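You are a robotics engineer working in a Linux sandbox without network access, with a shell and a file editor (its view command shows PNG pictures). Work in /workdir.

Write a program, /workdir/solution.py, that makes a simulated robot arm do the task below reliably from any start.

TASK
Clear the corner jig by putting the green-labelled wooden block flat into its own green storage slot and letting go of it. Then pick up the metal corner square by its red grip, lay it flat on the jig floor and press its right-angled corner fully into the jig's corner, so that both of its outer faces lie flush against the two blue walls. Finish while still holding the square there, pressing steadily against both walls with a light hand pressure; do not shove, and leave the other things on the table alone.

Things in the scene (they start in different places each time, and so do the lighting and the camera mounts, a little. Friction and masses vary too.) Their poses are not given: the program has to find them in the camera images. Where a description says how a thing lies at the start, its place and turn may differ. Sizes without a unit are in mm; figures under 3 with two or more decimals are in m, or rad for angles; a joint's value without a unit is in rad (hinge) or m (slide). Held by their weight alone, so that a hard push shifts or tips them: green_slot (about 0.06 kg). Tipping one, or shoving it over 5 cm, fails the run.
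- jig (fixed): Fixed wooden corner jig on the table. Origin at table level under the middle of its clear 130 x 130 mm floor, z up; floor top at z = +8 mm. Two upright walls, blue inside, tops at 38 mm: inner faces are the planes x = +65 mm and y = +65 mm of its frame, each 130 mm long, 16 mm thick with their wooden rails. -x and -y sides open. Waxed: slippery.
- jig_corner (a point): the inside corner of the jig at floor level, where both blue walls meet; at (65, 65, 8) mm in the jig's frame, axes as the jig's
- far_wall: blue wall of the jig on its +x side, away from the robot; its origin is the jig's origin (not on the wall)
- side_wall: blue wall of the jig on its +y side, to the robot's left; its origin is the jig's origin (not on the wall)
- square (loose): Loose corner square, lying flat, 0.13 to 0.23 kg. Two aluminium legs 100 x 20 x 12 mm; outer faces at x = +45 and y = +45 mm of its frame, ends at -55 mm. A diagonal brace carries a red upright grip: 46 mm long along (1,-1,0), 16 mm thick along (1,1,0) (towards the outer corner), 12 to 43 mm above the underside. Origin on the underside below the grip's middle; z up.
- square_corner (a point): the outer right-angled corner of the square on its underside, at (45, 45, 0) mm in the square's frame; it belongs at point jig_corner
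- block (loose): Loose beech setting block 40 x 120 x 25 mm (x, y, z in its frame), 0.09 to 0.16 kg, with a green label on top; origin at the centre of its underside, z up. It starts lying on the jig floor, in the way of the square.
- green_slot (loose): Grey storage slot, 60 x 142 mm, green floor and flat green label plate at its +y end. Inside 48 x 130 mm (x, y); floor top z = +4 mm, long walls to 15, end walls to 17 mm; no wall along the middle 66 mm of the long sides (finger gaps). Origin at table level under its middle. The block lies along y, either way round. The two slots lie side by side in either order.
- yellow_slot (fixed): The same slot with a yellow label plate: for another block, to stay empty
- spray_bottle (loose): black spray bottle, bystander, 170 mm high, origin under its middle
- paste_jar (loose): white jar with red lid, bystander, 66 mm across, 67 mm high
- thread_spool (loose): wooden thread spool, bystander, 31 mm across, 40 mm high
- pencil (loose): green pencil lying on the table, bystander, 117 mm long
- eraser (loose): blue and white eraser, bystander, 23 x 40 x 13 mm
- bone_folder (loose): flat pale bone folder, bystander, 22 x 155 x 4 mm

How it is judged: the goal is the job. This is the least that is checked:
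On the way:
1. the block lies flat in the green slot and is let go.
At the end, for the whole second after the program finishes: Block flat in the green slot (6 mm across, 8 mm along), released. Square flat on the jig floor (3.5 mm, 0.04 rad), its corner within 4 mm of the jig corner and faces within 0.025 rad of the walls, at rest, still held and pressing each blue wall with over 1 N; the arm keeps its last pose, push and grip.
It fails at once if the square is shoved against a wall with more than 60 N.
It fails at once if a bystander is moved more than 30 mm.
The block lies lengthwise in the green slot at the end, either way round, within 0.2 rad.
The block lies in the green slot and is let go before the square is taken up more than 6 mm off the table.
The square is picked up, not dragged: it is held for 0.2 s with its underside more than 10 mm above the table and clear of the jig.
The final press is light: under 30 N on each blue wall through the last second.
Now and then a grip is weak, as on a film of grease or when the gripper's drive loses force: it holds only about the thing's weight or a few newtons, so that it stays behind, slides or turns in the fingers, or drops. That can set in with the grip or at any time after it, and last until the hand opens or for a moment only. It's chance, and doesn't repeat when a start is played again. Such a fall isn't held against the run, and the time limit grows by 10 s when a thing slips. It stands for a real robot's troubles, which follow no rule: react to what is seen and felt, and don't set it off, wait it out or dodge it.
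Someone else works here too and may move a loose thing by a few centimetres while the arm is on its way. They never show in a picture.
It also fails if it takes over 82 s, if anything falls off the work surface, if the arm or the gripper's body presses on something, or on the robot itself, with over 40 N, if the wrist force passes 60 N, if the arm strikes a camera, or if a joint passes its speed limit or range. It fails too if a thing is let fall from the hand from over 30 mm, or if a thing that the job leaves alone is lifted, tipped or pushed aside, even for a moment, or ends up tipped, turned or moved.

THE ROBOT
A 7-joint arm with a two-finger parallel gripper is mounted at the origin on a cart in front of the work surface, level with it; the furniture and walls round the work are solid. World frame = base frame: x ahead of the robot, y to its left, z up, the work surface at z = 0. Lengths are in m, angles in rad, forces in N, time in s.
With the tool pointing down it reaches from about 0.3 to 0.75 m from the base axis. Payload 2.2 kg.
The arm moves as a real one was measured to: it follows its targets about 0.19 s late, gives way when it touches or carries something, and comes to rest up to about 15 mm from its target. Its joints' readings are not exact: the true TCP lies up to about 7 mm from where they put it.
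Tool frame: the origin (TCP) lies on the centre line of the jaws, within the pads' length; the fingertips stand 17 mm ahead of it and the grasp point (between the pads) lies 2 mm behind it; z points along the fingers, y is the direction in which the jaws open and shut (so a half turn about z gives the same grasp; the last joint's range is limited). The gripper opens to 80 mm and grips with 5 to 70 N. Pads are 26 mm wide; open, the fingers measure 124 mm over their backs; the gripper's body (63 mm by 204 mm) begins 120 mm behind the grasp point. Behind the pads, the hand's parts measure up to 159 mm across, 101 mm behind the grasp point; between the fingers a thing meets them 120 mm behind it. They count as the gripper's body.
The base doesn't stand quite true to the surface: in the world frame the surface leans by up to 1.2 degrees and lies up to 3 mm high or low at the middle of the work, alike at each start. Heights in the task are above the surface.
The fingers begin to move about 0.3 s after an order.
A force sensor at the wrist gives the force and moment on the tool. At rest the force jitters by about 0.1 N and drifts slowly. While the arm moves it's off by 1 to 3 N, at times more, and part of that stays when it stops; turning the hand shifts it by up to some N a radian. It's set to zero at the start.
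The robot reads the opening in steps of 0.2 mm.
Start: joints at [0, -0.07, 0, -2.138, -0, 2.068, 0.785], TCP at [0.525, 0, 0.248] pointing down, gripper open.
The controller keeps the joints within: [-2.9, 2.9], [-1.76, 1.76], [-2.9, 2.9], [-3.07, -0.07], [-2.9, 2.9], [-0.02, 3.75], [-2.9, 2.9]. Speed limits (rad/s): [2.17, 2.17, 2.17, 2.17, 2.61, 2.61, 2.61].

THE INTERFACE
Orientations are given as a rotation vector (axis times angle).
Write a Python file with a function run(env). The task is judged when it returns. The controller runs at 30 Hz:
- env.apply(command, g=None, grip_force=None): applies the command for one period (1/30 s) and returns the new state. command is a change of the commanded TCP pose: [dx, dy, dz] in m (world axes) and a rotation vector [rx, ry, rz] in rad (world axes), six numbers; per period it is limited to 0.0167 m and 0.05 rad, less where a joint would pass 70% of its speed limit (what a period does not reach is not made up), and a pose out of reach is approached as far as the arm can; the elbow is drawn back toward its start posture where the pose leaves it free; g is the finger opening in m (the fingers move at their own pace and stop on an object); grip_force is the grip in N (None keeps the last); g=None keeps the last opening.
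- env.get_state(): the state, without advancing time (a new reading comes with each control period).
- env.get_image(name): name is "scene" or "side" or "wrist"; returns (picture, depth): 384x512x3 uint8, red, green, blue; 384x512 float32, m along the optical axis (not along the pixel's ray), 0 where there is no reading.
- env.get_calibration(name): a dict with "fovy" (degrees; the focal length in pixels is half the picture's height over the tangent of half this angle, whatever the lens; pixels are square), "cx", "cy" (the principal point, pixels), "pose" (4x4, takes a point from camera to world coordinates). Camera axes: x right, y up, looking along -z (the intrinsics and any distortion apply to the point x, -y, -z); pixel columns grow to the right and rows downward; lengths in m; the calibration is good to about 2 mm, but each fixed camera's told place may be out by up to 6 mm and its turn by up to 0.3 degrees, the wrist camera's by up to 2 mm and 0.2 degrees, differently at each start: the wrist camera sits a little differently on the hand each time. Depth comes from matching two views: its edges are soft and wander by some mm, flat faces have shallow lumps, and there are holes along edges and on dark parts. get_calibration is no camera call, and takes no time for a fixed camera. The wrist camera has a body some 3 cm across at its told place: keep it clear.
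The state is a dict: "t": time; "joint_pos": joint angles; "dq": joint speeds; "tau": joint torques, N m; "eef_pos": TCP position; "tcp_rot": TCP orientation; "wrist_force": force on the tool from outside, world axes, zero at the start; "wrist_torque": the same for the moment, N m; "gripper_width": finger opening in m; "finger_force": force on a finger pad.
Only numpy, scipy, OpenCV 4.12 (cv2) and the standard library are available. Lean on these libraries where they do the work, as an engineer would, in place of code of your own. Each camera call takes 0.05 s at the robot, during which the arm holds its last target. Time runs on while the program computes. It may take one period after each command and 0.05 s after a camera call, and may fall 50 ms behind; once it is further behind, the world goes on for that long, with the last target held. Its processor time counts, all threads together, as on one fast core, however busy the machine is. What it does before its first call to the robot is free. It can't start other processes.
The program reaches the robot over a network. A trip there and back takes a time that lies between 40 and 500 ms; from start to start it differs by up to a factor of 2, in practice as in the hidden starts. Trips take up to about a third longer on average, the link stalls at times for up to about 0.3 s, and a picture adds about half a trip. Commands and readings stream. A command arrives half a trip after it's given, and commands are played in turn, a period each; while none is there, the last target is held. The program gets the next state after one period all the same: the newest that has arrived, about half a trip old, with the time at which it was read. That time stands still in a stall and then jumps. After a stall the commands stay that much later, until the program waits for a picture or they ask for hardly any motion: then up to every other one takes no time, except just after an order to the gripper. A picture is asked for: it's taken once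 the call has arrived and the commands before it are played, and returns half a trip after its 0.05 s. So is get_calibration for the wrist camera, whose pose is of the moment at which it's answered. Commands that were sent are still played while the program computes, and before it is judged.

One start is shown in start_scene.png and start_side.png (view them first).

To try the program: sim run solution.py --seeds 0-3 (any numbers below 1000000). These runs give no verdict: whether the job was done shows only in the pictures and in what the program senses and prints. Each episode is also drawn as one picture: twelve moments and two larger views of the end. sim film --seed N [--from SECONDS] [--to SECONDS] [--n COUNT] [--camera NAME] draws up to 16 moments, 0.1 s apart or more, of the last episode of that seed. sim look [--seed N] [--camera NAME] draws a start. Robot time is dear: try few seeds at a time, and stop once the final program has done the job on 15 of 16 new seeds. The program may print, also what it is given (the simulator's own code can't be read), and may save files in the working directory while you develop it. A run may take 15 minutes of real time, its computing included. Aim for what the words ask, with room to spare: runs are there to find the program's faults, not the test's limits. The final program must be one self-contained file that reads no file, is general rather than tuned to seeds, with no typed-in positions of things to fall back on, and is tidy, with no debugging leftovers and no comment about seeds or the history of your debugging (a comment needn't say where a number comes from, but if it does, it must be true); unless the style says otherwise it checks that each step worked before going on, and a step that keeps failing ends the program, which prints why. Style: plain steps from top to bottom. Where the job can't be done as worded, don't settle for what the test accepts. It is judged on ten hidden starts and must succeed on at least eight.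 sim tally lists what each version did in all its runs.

View /workdir/start_scene.png

View /workdir/start_side.png

```bash
cd /workdir; ls -la; sim --help; sim run --help; sim look --help; sim film --help; nproc; python3 -c "import cv2,scipy,numpy;print(cv2.__version__,scipy.__version__,numpy.__version__)"; python3 -c "import matplotlib"
```

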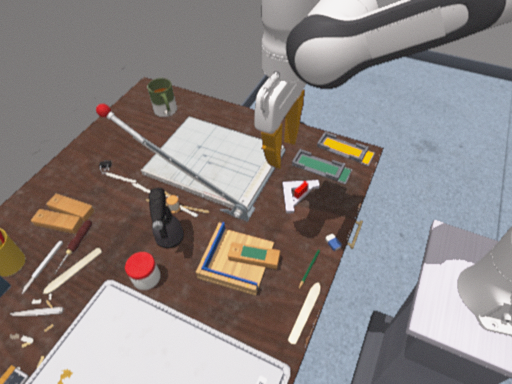

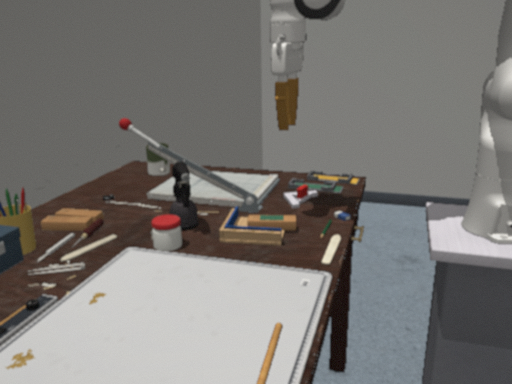

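```text
total 600
drwxr-xr-x  3 agent agent   4096 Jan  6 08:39 .
drwxr-xr-x 23 root  root    4096 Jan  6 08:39 ..
drwxr-xr-x  2 agent agent   4096 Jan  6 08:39 pics
-rw-r--r--  1 agent agent 322157 Jan  1  1970 start_scene.png
-rw-r--r--  1 agent agent 276435 Jan  1  1970 start_side.png
usage: sim [-h] {run,look,film,tally} ...

positional arguments:
  {run,look,film,tally}

options:
  -h, --help            show this help message and exit
usage: sim run [-h] [--seeds SEEDS] [--film] program

positional arguments:
  program

options:
  -h, --help     show this help message and exit
  --seeds SEEDS
  --film
usage: sim look [-h] [--seed SEED] [--camera CAMERA]

options:
  -h, --help       show this help message and exit
  --seed SEED
  --camera CAMERA
usage: sim film [-h] [--seed SEED] [--from START] [--to STOP] [--n N]
                [--camera CAMERA]

options:
  -h, --help       show this help message and exit
  --seed SEED
  --from START
  --to STOP
  --n N
  --camera CAMERA
4
4.12.0 1.16.1 2.3.5
Traceback (most recent call last):
  File "<string>", line 1, in <module>
    import matplotlib
ModuleNotFoundError: No module named 'matplotlib'
```

```bash
cd /workdir; for s in 0 1 2 3; do sim look --seed $s; done; sim look --seed 0 --camera wrist; ls pics; sim tally
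```

```text
picture: /workdir/pics/look_1.png
picture: /workdir/pics/look_2.png
picture: /workdir/pics/look_3.png
picture: /workdir/pics/look_4.png
picture: /workdir/pics/look_5.png
look_1.png
look_2.png
look_3.png
look_4.png
look_5.png
no runs yet
```

```bash
cd /workdir; python3 -c "
import cv2,numpy as np
im=[cv2.imread(f'pics/look_{i}.png') for i in range(1,6)]
print([i.shape for i in im])
cv2.imwrite('m.png',np.vstack([np.hstack(im[:2]),np.hstack(im[2:4])]))"
```

View /workdir/m.png

View /workdir/pics/look_5.png

```text
[(384, 512, 3), (384, 512, 3), (384, 512, 3), (384, 512, 3), (384, 512, 3)]
```

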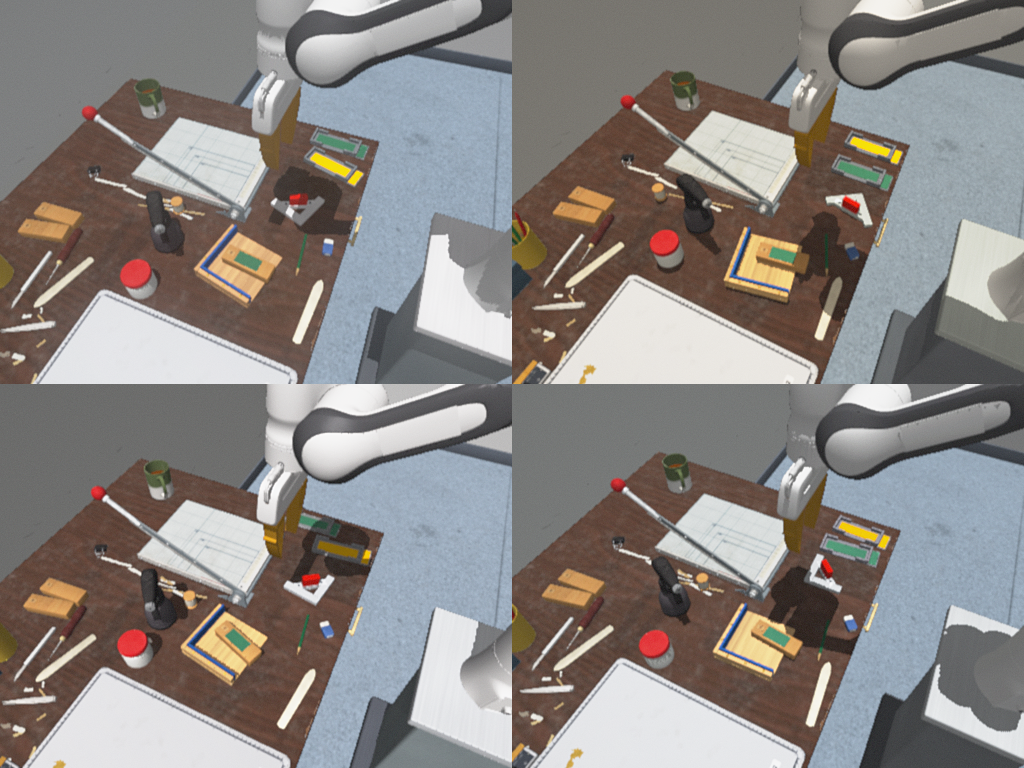

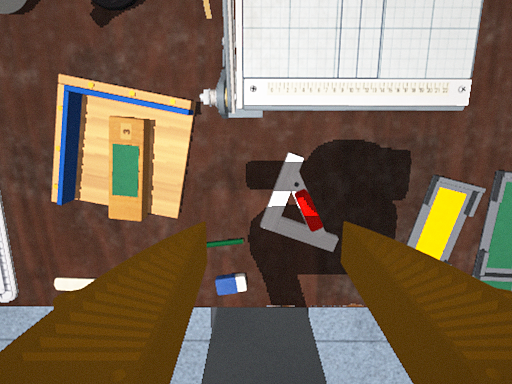

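```bash
cd /workdir; mkdir -p data; cat > probe.py <<'E'
import numpy as np, pickle, time, os
from scipy.spatial.transform import Rotation as R
def run(env):
    D={'shots':[], 'log':[]}
    def shot(n):
        t0=env.get_state()['t']
        im,d=env.get_image(n); c=env.get_calibration(n); s=env.get_state()
        D['shots'].append((n,im,d,c,s)); print(n,t0,s['t'],np.round(c['pose'][:3,3],4),np.round(s['eef_pos'],4))
    s=env.get_state(); print(s)
    for n in ['scene','side','wrist']: shot(n)
    print(D['shots'][0][3],D['shots'][2][3])
    cmd=np.array(s['eef_pos'],float)
    def go(p,T,yaw=0,g=None):
        nonlocal cmd
        n=int(T*30); p0=cmd.copy(); a0=0
        for i in range(1,n+31):
            u=min(1,i/n); a=u*u*(3-2*u)
            q=p0+(np.array(p)-p0)*a
            s=env.apply(list(q-cmd)+[0,0,yaw*(a-a0)],g); cmd=q; a0=a
            D['log'].append((cmd.copy(),s))
        print('at',p,np.round(s['eef_pos']-cmd,4),np.round(s['tcp_rot'],3),np.round(s['wrist_force'],2),s['t'])
    go([0.47,0.12,0.2],1.2);shot('wrist')
    go([0.47,0.12,0.12],1);shot('wrist')
    go([0.42,-0.08,0.2],1.5);shot('wrist')
    go([0.42,-0.08,0.12],1);shot('wrist')
    go([0.42,-0.22,0.2],1.2);shot('wrist')
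    go([0.42,-0.22,0.12],1.2);shot('wrist')
    go([0.42,-0.08,0.15],1.5,1.2);shot('wrist')
    go([0.42,-0.08,0.15],2.5,-2.4,0.02);shot('wrist')
    k=len(os.listdir('data'))
    pickle.dump(D,open(f'data/p{k}.pkl','wb'))
E
time sim run probe.py --seeds 0-1; ls data
```

```text
seed 0: ran (25.22 s)
  peaks (forces smoothed over 0.04 s; joint_speed as a share of its limit): {'wrist_N': 0.89, 'joint_speed': 0.54}
  printed:
    {'t': 0.0, 'joint_pos': array([-2.31115297e-06, -7.03100845e-02,  4.68091400e-06, -2.13714320e+00,
           -1.11190809e-07,  2.06814032e+00,  7.85004566e-01]), 'dq': array([-0.00395547, -0.0015022 , -0.00352975,  0.00035545,  0.00224342,
            0.00605829,  0.00027857]), 'tau': array([-2.35845871e-01, -2.72081250e+01, -3.10086496e-01,  2.25939726e+01,
            5.64142553e-01,  2.36793638e+00, -2.63584000e-02]), 'eef_pos': array([5.25466459e-01, 1.18721785e-06, 2.48624689e-01]), 'tcp_rot': array([ 3.14159156e+00, -3.38522783e-06,  2.05334716e-03]), 'wrist_force': array([0., 0., 0.]), 'wrist_torque': array([-0.00270967, -0.00175272, -0.00407577]), 'finger_force': 0.0, 'gripper_width': 0.08056}
    scene 0.0 0.2083 [0.3346 0.5403 0.8258] [0.5255 0.     0.2486]
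    side 0.2083 0.4917 [0.2136 1.1753 0.4932] [0.5255 0.     0.2486]
    wrist 0.4917 0.9583 [0.5969 0.012  0.4177] [0.5255 0.     0.2486]
    {'fovy': 52.94639904441516, 'cx': 261.49626964481337, 'cy': 191.92285598736453, 'pose': array([[-0.92560932,  0.29410106, -0.23822669,  0.33456783],
           [-0.37841718, -0.73063288,  0.5683098 ,  0.54028242],
           [-0.00691573,  0.61618192,  0.7875735 ,  0.82584453],
           [ 0.        ,  0.        ,  0.        ,  1.        ]])} {'fovy': 60.111934148955825, 'cx': 253.13283586684955, 'cy': 198.0463063125936, 'pose': array([[-3.80111104e-04,  9.70582220e-01,  2.40769618e-01,
             5.96946312e-01],
           [-9.99999596e-01, -5.65055718e-04,  6.99100179e-04,
             1.19888624e-02],
           [ 8.14582453e-04, -2.40769255e-01,  9.70582043e-01,
             4.17685316e-01],
           [ 0.00000000e+00,  0.00000000e+00,  0.00000000e+00,
             1.00000000e+00]])}
    at [0.47, 0.12, 0.2] [ 0.0042 -0.0034 -0.0015] [ 3.127  0.027 -0.026] [ 0.02 -0.02 -0.47] 3.1583
    wrist 3.1583 3.6167 [0.5483 0.1325 0.3661] [0.4741 0.1169 0.1985]
    at [0.47, 0.12, 0.12] [-0.0005 -0.0022  0.0007] [ 3.138  0.021 -0.021] [-0.18  0.09  0.11] 5.6167
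    wrist 5.6167 6.0667 [0.5433 0.1313 0.2887] [0.4695 0.1178 0.1207]
    at [0.42, -0.08, 0.2] [ 0.0101  0.0004 -0.0024] [-3.141  0.017 -0.017] [0.16 0.15 0.05] 8.5583
    wrist 8.5583 9.0167 [ 0.4999 -0.0687  0.3673] [ 0.4298 -0.0807  0.1977]
    at [0.42, -0.08, 0.12] [-0.001  -0.0015  0.001 ] [ 3.129 -0.006 -0.023] [ 0.03  0.17 -0.05] 11.0167
    wrist 11.0167 11.5417 [ 0.4932 -0.0677  0.2888] [ 0.419  -0.0815  0.121 ]
    at [0.42, -0.22, 0.2] [ 0.0033 -0.0007 -0.0007] [ 3.126 -0.012  0.028] [ 0.02  0.07 -0.11] 13.7417
    wrist 13.7417 14.2083 [ 0.492  -0.2068  0.3692] [ 0.4229 -0.2214  0.1993]
    at [0.42, -0.22, 0.12] [-0.001  -0.0011  0.0018] [ 3.132 -0.005 -0.027] [-0.04  0.16 -0.09] 16.4
    wrist 16.4 16.925 [ 0.4936 -0.2078  0.2894] [ 0.419  -0.2211  0.1218]
    at [0.42, -0.08, 0.15] [ 0.0095 -0.0053 -0.0034] [ 2.583e+00  1.754e+00 -2.000e-03] [-2.56 -1.18 -0.07] 19.4083
    wrist 19.4083 19.8917 [ 0.4432 -0.0114  0.3145] [ 0.4295 -0.0853  0.1466]
    at [0.42, -0.08, 0.15] [ 0.0086 -0.0039 -0.0041] [-2.607  1.753 -0.014] [ 2.09 -1.98 -0.04] 23.3833
    wrist 23.3833 23.85 [ 0.4653 -0.1446  0.3155] [ 0.4287 -0.0829  0.1461]
seed 1: ran (23.47 s, 0.05 s of it while the program computed)
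  peaks (forces smoothed over 0.04 s; joint_speed as a share of its limit): {'wrist_N': 0.85, 'joint_speed': 0.54}
  printed:
    {'t': 0.0, 'joint_pos': array([ 5.55880307e-07, -7.03074570e-02,  6.82581349e-07, -2.13714605e+00,
            6.98710856e-07,  2.06814790e+00,  7.84998900e-01]), 'dq': array([-3.39078830e-03, -6.81182205e-05,  3.83759211e-03,  3.69606795e-03,
            2.72814041e-03,  3.12716547e-03,  1.38487628e-03]), 'tau': array([-2.34663710e-01, -2.71993286e+01, -3.05857743e-01,  2.26044438e+01,
            5.71978278e-01,  2.37131482e+00, -2.64961281e-02]), 'eef_pos': array([5.25467318e-01, 7.97836164e-07, 2.48622651e-01]), 'tcp_rot': array([-3.14159141e+00, -3.14827635e-06, -2.05664910e-03]), 'wrist_force': array([0., 0., 0.]), 'wrist_torque': array([ 0.00402202, -0.00920219,  0.00272256]), 'finger_force': 0.0, 'gripper_width': 0.08056}
    scene 0.0 0.15 [0.3508 0.5586 0.8285] [0.5255 0.     0.2486]
    side 0.15 0.3333 [0.2314 1.1801 0.5162] [ 0.5255 -0.      0.2486]
    wrist 0.3333 0.6167 [0.5969 0.012  0.4177] [ 0.5255 -0.      0.2486]
    {'fovy': 52.94639904441516, 'cx': 261.49626964481337, 'cy': 191.92285598736453, 'pose': array([[-0.89929955,  0.34761791, -0.26537163,  0.35077088],
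           [-0.43731759, -0.70966687,  0.55238234,  0.55864699],
           [ 0.00369253,  0.61280888,  0.79022253,  0.82845882],
           [ 0.        ,  0.        ,  0.        ,  1.        ]])} {'fovy': 60.111934148955825, 'cx': 253.13283586684955, 'cy': 198.0463063125936, 'pose': array([[-3.80013907e-04,  9.70582180e-01,  2.40769782e-01,
             5.96946154e-01],
           [-9.99999596e-01, -5.64990648e-04,  6.99240996e-04,
             1.19875282e-02],
           [ 8.14703525e-04, -2.40769419e-01,  9.70582002e-01,
             4.17685887e-01],
           [ 0.00000000e+00,  0.00000000e+00,  0.00000000e+00,
             1.00000000e+00]])}
    at [0.47, 0.12, 0.2] [ 0.0041 -0.0033 -0.0015] [ 3.127  0.027 -0.026] [-0.05  0.09 -0.07] 2.8167
    wrist 2.8167 3.1167 [0.5483 0.1324 0.3661] [0.4741 0.1169 0.1985]
    at [0.47, 0.12, 0.12] [-0.0005 -0.0022  0.0007] [ 3.138  0.021 -0.021] [0.1  0.06 0.01] 5.1167
    wrist 5.1167 5.4167 [0.5433 0.1313 0.2887] [0.4695 0.1178 0.1207]
    at [0.42, -0.08, 0.2] [ 0.01    0.0001 -0.0024] [ 3.141 -0.017  0.017] [-0.13  0.01  0.11] 7.9167
    wrist 7.9167 8.2083 [ 0.4999 -0.0686  0.3673] [ 0.4298 -0.0806  0.1977]
    at [0.42, -0.08, 0.12] [-0.001  -0.0015  0.001 ] [ 3.129 -0.006 -0.023] [0.15 0.03 0.29] 10.2
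    wrist 10.2 10.5083 [ 0.4932 -0.0677  0.2888] [ 0.419  -0.0815  0.1211]
    at [0.42, -0.22, 0.2] [ 0.0032 -0.0008 -0.0007] [ 3.126 -0.011  0.027] [0.04 0.08 0.47] 12.7083
    wrist 12.7083 13.0 [ 0.492  -0.2068  0.3692] [ 0.423  -0.2213  0.1994]
    at [0.42, -0.22, 0.12] [-0.001  -0.0011  0.0018] [ 3.132 -0.005 -0.027] [0.12 0.1  0.01] 15.2
    wrist 15.2 15.4917 [ 0.4936 -0.2078  0.2893] [ 0.419  -0.2211  0.1218]
    at [0.42, -0.08, 0.15] [ 0.0095 -0.0053 -0.0034] [ 2.583e+00  1.754e+00 -2.000e-03] [ 0.77  1.87 -0.1 ] 17.9833
    wrist 17.9833 18.275 [ 0.4432 -0.0114  0.3145] [ 0.4295 -0.0853  0.1466]
    at [0.42, -0.08, 0.15] [ 0.0086 -0.0037 -0.004 ] [-2.606  1.753 -0.014] [-1.71 -0.12  0.03] 21.775
    wrist 21.775 22.075 [ 0.4653 -0.1446  0.3155] [ 0.4287 -0.083   0.1461]
seed 0 drawn, picture: /workdir/pics/film_2_0.png
seed 1 drawn, picture: /workdir/pics/film_2_1.png
2 run
p0.pkl
p1.pkl

real	0m29.126s
user	0m0.025s
sys	0m0.004s
```

```bash
cd /workdir; cat > v.py <<'E'
import pickle,sys,cv2,numpy as np
D=pickle.load(open(sys.argv[1],'rb'))
ims=[];ds=[]
for n,im,d,c,s in D['shots'][2:]:
    ims.append(im[...,::-1])
    f=192/np.tan(np.radians(c['fovy'])/2); v,u=np.mgrid[:384,:512]
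    P=np.stack([(u-c['cx'])/f*d,-(v-c['cy'])/f*d,-d],-1)@c['pose'][:3,:3].T+c['pose'][:3,3]
    z=cv2.applyColorMap(np.clip((P[...,2]+.01)/.06*255,0,255).astype(np.uint8),cv2.COLORMAP_TURBO); z[d==0]=0
    ds.append(z)
cv2.imwrite('m.png',np.vstack([np.hstack(ims[i:i+3]) for i in (0,3,6)]))
cv2.imwrite('m2.png',np.vstack([np.hstack(ds[i:i+3]) for i in (0,3,6)]))
E
python3 v.py data/p0.pkl
```

View /workdir/m.png

View /workdir/m2.png

View /workdir/pics/film_2_0.png

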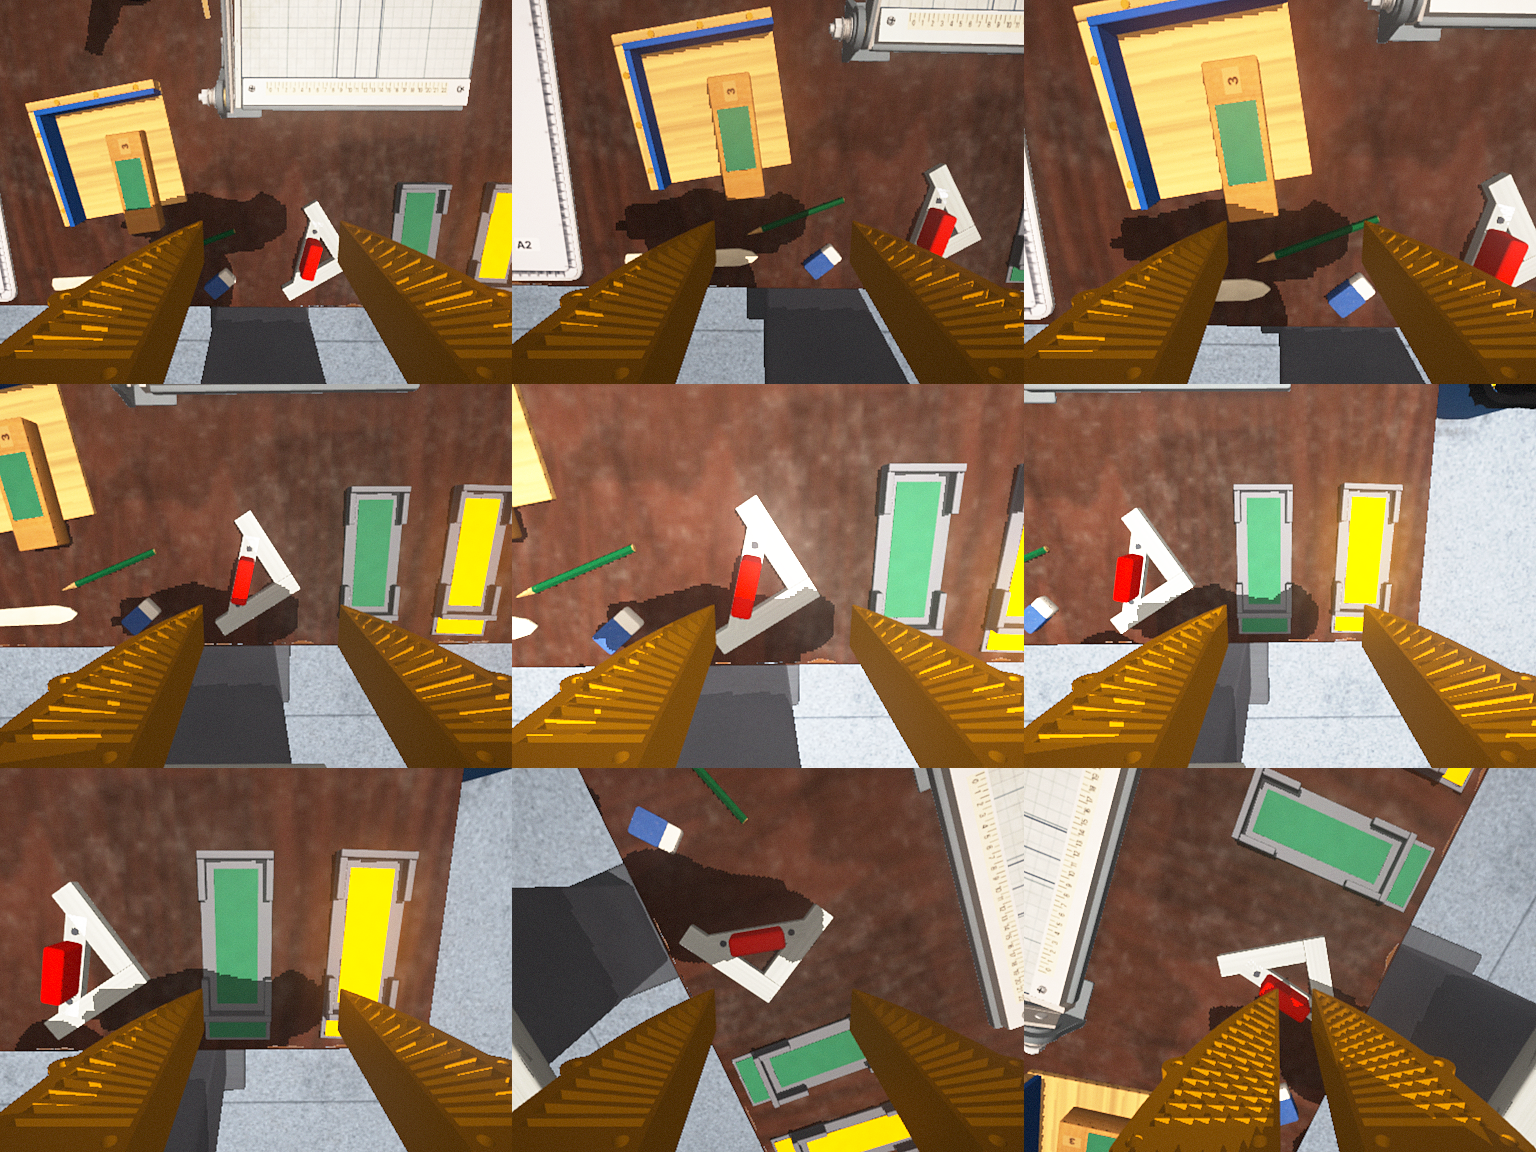

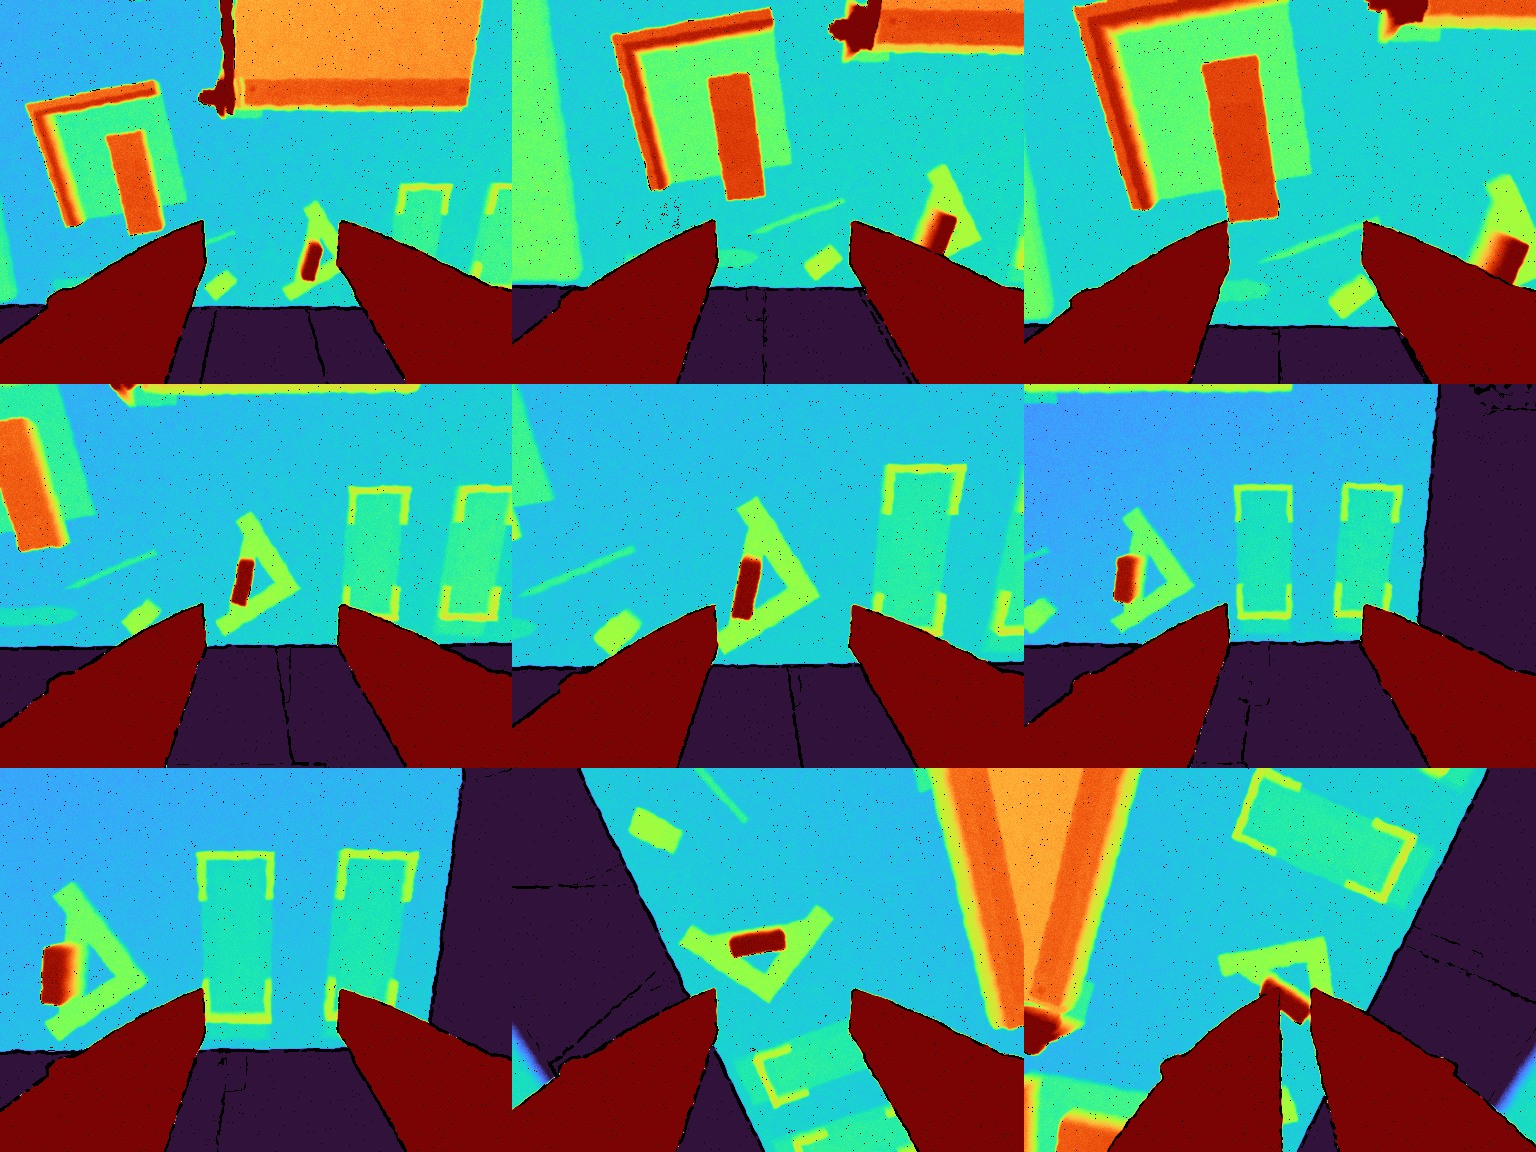

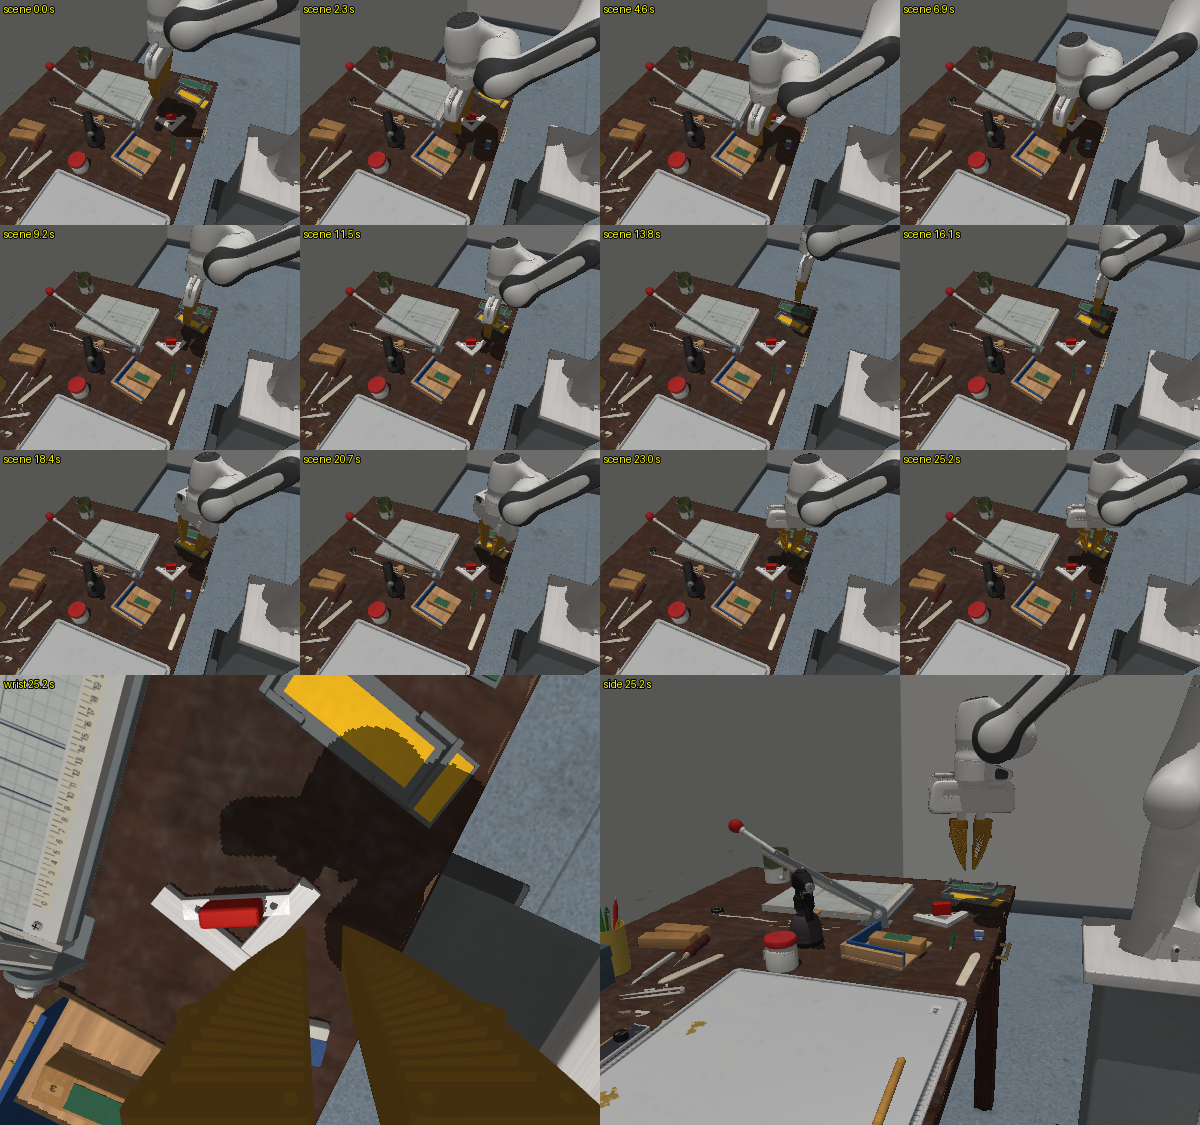

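```bash
cd /workdir; cat > a.py <<'E'
import pickle,numpy as np
from scipy.spatial.transform import Rotation as R
np.set_printoptions(precision=4,suppress=True,linewidth=200)
D=pickle.load(open('data/p1.pkl','rb'))
R0=R.from_rotvec([np.pi,0,0])
for i,(c,s) in enumerate(D['log'][:270]):
    if i%4==0: print(i,round(s['t'],3),c,(s['eef_pos']-c)*1000,(R.from_rotvec(s['tcp_rot'])*R0.inv()).as_rotvec(),s['dq'].round(2))
for n,im,d,c,s in D['shots'][2:]:
    T=np.eye(4);T[:3,:3]=R.from_rotvec(s['tcp_rot']).as_matrix();T[:3,3]=s['eef_pos']
    M=np.linalg.inv(T)@c['pose'];print(M[:3,3],R.from_matrix(M[:3,:3]).as_rotvec())
E
python3 a.py
cat > o.py <<'E'
import pickle,cv2,numpy as np
np.set_printoptions(precision=4,suppress=True,linewidth=200)
out=[]
for fn,i,ctr,hh in [('p0',4,(0.48,0.12),0.033),('p0',6,(.41,-.1),0.012),('p0',8,(.42,-.22),.004),('p1',4,(0.48,0.12),0.038),('p1',6,(.45,-.07),0.012),('p1',8,(.42,-.29),.004)]:
    D=pickle.load(open(f'data/{fn}.pkl','rb'))
    n,im,d,c,s=D['shots'][i]
    f=192/np.tan(np.radians(c['fovy'])/2); v,u=np.mgrid[:384,:512]
    P=np.stack([(u-c['cx'])/f*d,-(v-c['cy'])/f*d,-d],-1)@c['pose'][:3,:3].T+c['pose'][:3,3]
    Q=P[(d>0)&(abs(P[...,2])<.012)]
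    A=np.c_[Q[:,:2],np.ones(len(Q))];w=np.ones(len(Q),bool)
    for t in (.004,.002,.0015,.001):
        k=np.linalg.lstsq(A[w],Q[w,2],rcond=None)[0]; w=abs(A@k-Q[:,2])<t
    print(k,k@[*ctr,1],np.std((A@k-Q[:,2])[w]))
    r,cc=np.mgrid[:600,:600]; X=ctr[0]-(r-300)/3000;Y=ctr[1]-(cc-300)/3000
    W=np.stack([X,Y,k[0]*X+k[1]*Y+k[2]+hh],-1)
    C=(W-c['pose'][:3,3])@c['pose'][:3,:3]
    o=cv2.remap(im[...,::-1],(c['cx']+f*C[...,0]/-C[...,2]).astype('f'),(c['cy']-f*C[...,1]/-C[...,2]).astype('f'),cv2.INTER_LINEAR)
    out.append(o)
cv2.imwrite('m.png',np.vstack([np.hstack(out[:3]),np.hstack(out[3:])]))
E
python3 o.py
```

View /workdir/m.png

```text
0 0.992 [0.5253 0.0003 0.2485] [ 0.1259 -0.2737  0.1089] [ 0.     -0.0013  0.    ] [-0. -0.  0.  0. -0.  0.  0.]
4 1.125 [0.5226 0.0063 0.2461] [ 2.9141 -6.3002  2.5527] [-0.     -0.0013  0.    ] [ 0.  0.  0. -0. -0. -0.  0.]
8 1.258 [0.5168 0.0188 0.241 ] [  8.6697 -18.7527   7.5992] [ 0.     -0.0013 -0.    ] [ 0.  0.  0. -0.  0.  0.  0.]
12 1.392 [0.509  0.0356 0.2342] [ 16.4083 -35.0298  14.3671] [-0.     -0.0011  0.0012] [ 0.02 -0.    0.01 -0.01 -0.    0.    0.  ]
16 1.517 [0.5    0.055  0.2263] [ 23.328  -48.9618  19.9324] [-0.0005  0.0038  0.0075] [ 0.07  0.    0.08 -0.08  0.   -0.    0.1 ]
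20 1.658 [0.4909 0.0749 0.2183] [ 27.3164 -54.1236  20.8332] [-0.002   0.0133  0.0117] [ 0.13 -0.    0.13 -0.17  0.    0.12  0.23]
24 1.792 [0.4824 0.0932 0.2108] [ 29.5595 -53.0672  19.0022] [-0.0042  0.0175  0.0148] [ 0.16 -0.04  0.16 -0.23 -0.    0.17  0.29]
28 1.908 [0.4755 0.1082 0.2048] [ 29.1714 -49.6738  17.0266] [-0.0067  0.0191  0.017 ] [ 0.17 -0.06  0.15 -0.25 -0.    0.17  0.31]
32 2.058 [0.4711 0.1176 0.201 ] [ 23.1709 -36.8335  11.8522] [-0.0103  0.0192  0.019 ] [ 0.17 -0.07  0.13 -0.23  0.    0.16  0.29]
36 2.183 [0.47 0.12 0.2 ] [ 16.1139 -23.274    6.5051] [-0.013   0.0184  0.02  ] [ 0.15 -0.05  0.11 -0.18 -0.    0.13  0.25]
40 2.325 [0.47 0.12 0.2 ] [ 8.8078 -9.9712  1.037 ] [-0.0152  0.0176  0.0205] [ 0.11 -0.03  0.05 -0.12  0.    0.09  0.16]
44 2.458 [0.47 0.12 0.2 ] [ 4.8943 -3.8075 -1.7263] [-0.0161  0.0175  0.0202] [ 0.05 -0.02 -0.   -0.05  0.    0.03  0.06]
48 2.592 [0.47 0.12 0.2 ] [ 3.9243 -2.9727 -2.1304] [-0.0163  0.0172  0.0191] [ 0.   -0.01 -0.   -0.01  0.   -0.    0.  ]
52 2.725 [0.47 0.12 0.2 ] [ 4.0153 -3.0945 -1.7643] [-0.0161  0.0165  0.0185] [-0.   -0.01 -0.01  0.    0.   -0.    0.  ]
56 2.85 [0.47 0.12 0.2 ] [ 4.1424 -3.427  -1.5941] [-0.0159  0.0162  0.0177] [ 0.02 -0.   -0.03 -0.    0.    0.    0.  ]
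60 2.983 [0.47 0.12 0.2 ] [ 4.1895 -3.5815 -1.5659] [-0.0155  0.0163  0.0173] [ 0.03 -0.   -0.04 -0.    0.    0.   -0.  ]
64 3.125 [0.47 0.12 0.2 ] [ 4.1697 -3.468  -1.542 ] [-0.015   0.0163  0.0172] [ 0.03  0.   -0.03  0.    0.   -0.    0.  ]
68 3.717 [0.47   0.12   0.1978] [ 4.0769 -3.0434  0.7535] [-0.0137  0.0165  0.0168] [-0.  0. -0. -0.  0.  0.  0.]
72 3.842 [0.47  0.12  0.189] [ 4.0806 -3.0477  9.5497] [-0.0137  0.0165  0.0168] [ 0. -0.  0. -0. -0.  0. -0.]
76 3.975 [0.47   0.12   0.1756] [ 4.0963 -3.0544 22.5976] [-0.0135  0.016   0.0167] [ 0.02  0.   -0.02 -0.03  0.    0.04  0.  ]
80 4.108 [0.47 0.12 0.16] [ 3.8386 -3.0822 35.4827] [-0.0123  0.0123  0.0165] [ 0.02  0.   -0.02 -0.11  0.    0.15  0.  ]
84 4.25 [0.47   0.12   0.1444] [ 2.3453 -3.2914 43.1581] [-0.0105  0.007   0.0162] [ 0.02  0.05 -0.02 -0.17  0.    0.25  0.01]
88 4.375 [0.47  0.12  0.131] [ 1.1128 -3.2335 44.4954] [-0.0086  0.0043  0.0159] [ 0.02  0.14 -0.02 -0.16 -0.    0.32  0.01]
92 4.508 [0.47   0.12   0.1222] [ 0.2828 -3.0042 37.2733] [-0.0066  0.0044  0.0153] [ 0.02  0.2  -0.02 -0.13 -0.    0.32  0.01]
96 4.65 [0.47 0.12 0.12] [-0.2327 -2.7456 22.5646] [-0.0047  0.0065  0.0146] [ 0.02  0.2  -0.02 -0.09  0.    0.27  0.01]
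100 4.783 [0.47 0.12 0.12] [-0.514  -2.5337  9.7813] [-0.0036  0.0093  0.014 ] [ 0.02  0.16 -0.02 -0.05  0.    0.18  0.  ]
104 4.917 [0.47 0.12 0.12] [-0.6269 -2.387   2.4251] [-0.0032  0.0126  0.0136] [ 0.02  0.08 -0.02  0.   -0.    0.05 -0.  ]
108 5.05 [0.47 0.12 0.12] [-0.604  -2.3486  0.6692] [-0.0032  0.0137  0.0134] [ 0.02 -0.   -0.02 -0.    0.    0.    0.  ]
112 5.175 [0.47 0.12 0.12] [-0.4812 -2.2492  0.7105] [-0.0031  0.0132  0.0134] [ 0.02 -0.   -0.02 -0.   -0.    0.    0.  ]
116 5.308 [0.47 0.12 0.12] [-0.4682 -2.1837  0.7182] [-0.0031  0.0131  0.0135] [ 0.02 -0.   -0.02  0.   -0.    0.    0.  ]
120 5.45 [0.47 0.12 0.12] [-0.4641 -2.1727  0.7217] [-0.0031  0.0131  0.0135] [ 0.02 -0.   -0.02 -0.   -0.   -0.   -0.  ]
124 5.583 [0.47 0.12 0.12] [-0.4608 -2.1861  0.7211] [-0.0031  0.0131  0.0134] [ 0.01  0.   -0.01  0.    0.   -0.   -0.  ]
128 6.167 [0.4694 0.1175 0.121 ] [ 0.1652  0.3969 -0.3008] [-0.0031  0.0131  0.0135] [ 0. -0. -0. -0.  0.  0.  0.]
132 6.292 [0.4667 0.107  0.1252] [ 2.7805 10.8546 -4.4878] [-0.0031  0.0131  0.0135] [-0.  0. -0.  0. -0. -0.  0.]
136 6.425 [0.4625 0.09   0.132 ] [  7.1494  27.3835 -11.2845] [-0.0031  0.0131  0.0125] [ 0.    0.   -0.02  0.    0.   -0.    0.  ]
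140 6.567 [0.457  0.0681 0.1407] [ 13.6338  45.0017 -19.8431] [-0.003   0.0128  0.0035] [-0.   -0.02 -0.11 -0.01  0.    0.   -0.  ]
144 6.683 [0.4508 0.0431 0.1507] [ 20.7585  61.7621 -28.1489] [-0.0024  0.0102 -0.0055] [-0.01 -0.12 -0.17 -0.07 -0.    0.   -0.14]
148 6.825 [0.4442 0.0167 0.1613] [ 27.3431  71.1443 -33.2827] [-0.0002  0.0019 -0.0095] [-0.12 -0.24 -0.19 -0.15  0.   -0.01 -0.29]
152 6.967 [ 0.4376 -0.0096  0.1718] [ 30.4567  72.5511 -34.7047] [ 0.0027 -0.0021 -0.013 ] [-0.19 -0.32 -0.21 -0.15  0.   -0.17 -0.38]
156 7.092 [ 0.4315 -0.034   0.1816] [ 31.1978  71.5975 -34.0606] [ 0.0048 -0.0022 -0.0155] [-0.22 -0.35 -0.22 -0.13 -0.05 -0.22 -0.39]
160 7.217 [ 0.4263 -0.0548  0.1899] [ 30.1594  66.2512 -31.201 ] [ 0.0053 -0.003  -0.0167] [-0.23 -0.33 -0.22 -0.1  -0.08 -0.22 -0.38]
164 7.367 [ 0.4224 -0.0703  0.1961] [ 26.1618  51.9652 -24.5929] [ 0.0054 -0.0045 -0.0172] [-0.23 -0.28 -0.19 -0.05 -0.09 -0.21 -0.36]
168 7.5 [ 0.4203 -0.0788  0.1995] [ 21.782   37.1536 -17.9997] [ 0.0055 -0.0063 -0.0172] [-0.22 -0.22 -0.15 -0.02 -0.07 -0.18 -0.31]
172 7.625 [ 0.42 -0.08  0.2 ] [ 16.9908  20.4978 -10.7613] [ 0.0058 -0.0082 -0.0171] [-0.18 -0.15 -0.1  -0.   -0.05 -0.14 -0.25]
176 7.758 [ 0.42 -0.08  0.2 ] [13.1222  7.4854 -5.0239] [ 0.0061 -0.0105 -0.0167] [-0.14 -0.09 -0.03 -0.   -0.02 -0.07 -0.16]
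180 7.892 [ 0.42 -0.08  0.2 ] [11.3693  1.8049 -2.2393] [ 0.0066 -0.0125 -0.0161] [-0.05 -0.03  0.   -0.01 -0.   -0.01 -0.06]
184 8.025 [ 0.42 -0.08  0.2 ] [10.8587  0.9254 -2.0894] [ 0.0067 -0.0127 -0.0147] [-0.01 -0.    0.01 -0.01 -0.   -0.   -0.01]
188 8.167 [ 0.42 -0.08  0.2 ] [10.4416  1.2838 -2.4845] [ 0.0056 -0.0116 -0.0131] [-0.04  0.    0.05 -0.    0.   -0.   -0.  ]
192 8.3 [ 0.42 -0.08  0.2 ] [10.2866  1.2893 -2.5402] [ 0.0037 -0.0111 -0.012 ] [-0.05  0.    0.05 -0.   -0.   -0.   -0.01]
196 8.425 [ 0.42 -0.08  0.2 ] [10.1972  0.9064 -2.4772] [ 0.002  -0.011  -0.0114] [-0.05 -0.    0.05 -0.   -0.    0.   -0.01]
200 8.558 [ 0.42 -0.08  0.2 ] [10.0879  0.395  -2.4103] [ 0.0002 -0.0108 -0.0108] [-0.05 -0.    0.05 -0.    0.   -0.   -0.01]
204 9.15 [ 0.42   -0.08    0.1961] [ 9.7674 -0.7772  1.5768] [-0.0045 -0.0102 -0.0094] [-0. -0.  0. -0.  0.  0. -0.]
208 9.292 [ 0.42  -0.08   0.186] [ 9.7577 -0.7769 11.7148] [-0.0045 -0.0102 -0.0094] [-0.    0.    0.01 -0.   -0.   -0.    0.  ]
212 9.425 [ 0.42   -0.08    0.1718] [ 8.8817 -0.7466 25.0307] [-0.0048 -0.0083 -0.009 ] [-0.03  0.    0.03 -0.04 -0.    0.   -0.  ]
216 9.558 [ 0.42  -0.08   0.156] [ 4.9691 -0.3296 37.1292] [-0.0044  0.0002 -0.0084] [-0.03  0.    0.03 -0.09 -0.   -0.   -0.01]
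220 9.692 [ 0.42   -0.08    0.1407] [ 1.2635  0.0274 44.7275] [-0.0045  0.0061 -0.0078] [-0.03  0.07  0.02 -0.12 -0.    0.15 -0.01]
224 9.825 [ 0.42   -0.08    0.1283] [ 0.2924 -0.0598 46.9347] [-0.0058  0.0058 -0.0071] [-0.03  0.14  0.02 -0.14  0.    0.3  -0.01]
228 9.942 [ 0.42  -0.08   0.121] [ 0.2221 -0.3284 41.9977] [-0.0076  0.0042 -0.0061] [-0.03  0.2   0.02 -0.14 -0.    0.35 -0.01]
232 10.092 [ 0.42 -0.08  0.12] [-0.3227 -0.7073 25.3449] [-0.01    0.0055 -0.0048] [-0.03  0.23  0.02 -0.11  0.    0.32 -0.01]
236 10.217 [ 0.42 -0.08  0.12] [-0.816  -1.0563 12.5981] [-0.0117  0.0086 -0.0038] [-0.03  0.2   0.03 -0.06  0.    0.23 -0.01]
240 10.358 [ 0.42 -0.08  0.12] [-1.1215 -1.3214  3.5301] [-0.0124  0.0129 -0.0034] [-0.03  0.1   0.03  0.    0.01  0.07 -0.01]
244 10.492 [ 0.42 -0.08  0.12] [-1.1636 -1.423   0.9126] [-0.0123  0.0151 -0.0034] [-0.03  0.01  0.03  0.    0.01  0.01 -0.01]
248 10.608 [ 0.42 -0.08  0.12] [-1.0884 -1.4477  0.8959] [-0.0123  0.0148 -0.0035] [-0.03  0.    0.03 -0.    0.01  0.   -0.01]
252 10.758 [ 0.42 -0.08  0.12] [-1.0443 -1.4634  0.927 ] [-0.0123  0.0147 -0.0035] [-0.03 -0.    0.03 -0.    0.01 -0.   -0.01]
256 10.892 [ 0.42 -0.08  0.12] [-1.0314 -1.459   0.9517] [-0.0122  0.0146 -0.0036] [-0.03  0.    0.02 -0.    0.01  0.   -0.  ]
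260 11.017 [ 0.42 -0.08  0.12] [-1.0242 -1.4518  0.97  ] [-0.0122  0.0146 -0.0035] [-0.02 -0.    0.02  0.    0.01  0.   -0.01]
264 11.675 [ 0.42   -0.0848  0.1227] [-1.0213  3.2862 -1.7261] [-0.0122  0.0145 -0.0036] [ 0. -0. -0. -0.  0.  0.  0.]
268 11.808 [ 0.42   -0.0977  0.1301] [-1.019  16.1461 -9.0762] [-0.0122  0.0145 -0.0036] [-0.   -0.    0.    0.    0.    0.   -0.01]
[ 0.0717 -0.012  -0.169 ] [2.0906 2.0916 0.2561]
[ 0.0717 -0.012  -0.169 ] [2.0906 2.0917 0.2561]
[ 0.0717 -0.012  -0.169 ] [2.0906 2.0917 0.2561]
[ 0.0717 -0.012  -0.169 ] [2.0907 2.0917 0.2561]
[ 0.0717 -0.012  -0.169 ] [2.0907 2.0916 0.2561]
[ 0.0717 -0.012  -0.169 ] [2.0907 2.0917 0.2561]
[ 0.0717 -0.012  -0.169 ] [2.0906 2.0917 0.2561]
[ 0.0717 -0.012  -0.169 ] [2.0906 2.0917 0.2561]
[ 0.0717 -0.012  -0.169 ] [2.0906 2.0917 0.2561]
[-0.0034 -0.0014  0.0096] 0.007770912507816801 0.0005044194652061265
[-0.0082 -0.0036  0.01  ] 0.007007946556311246 0.0005086621524404918
[-0.0126 -0.0053  0.0101] 0.005951414688796997 0.0005090609914171394
[-0.0031  0.0006  0.0096] 0.00814403362953484 0.0005055281483417347
[-0.0077 -0.0015  0.0103] 0.006964140536447151 0.0005068048807506763
[-0.0122 -0.0041  0.0106] 0.0066447144787916915 0.0005094063970247741
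```

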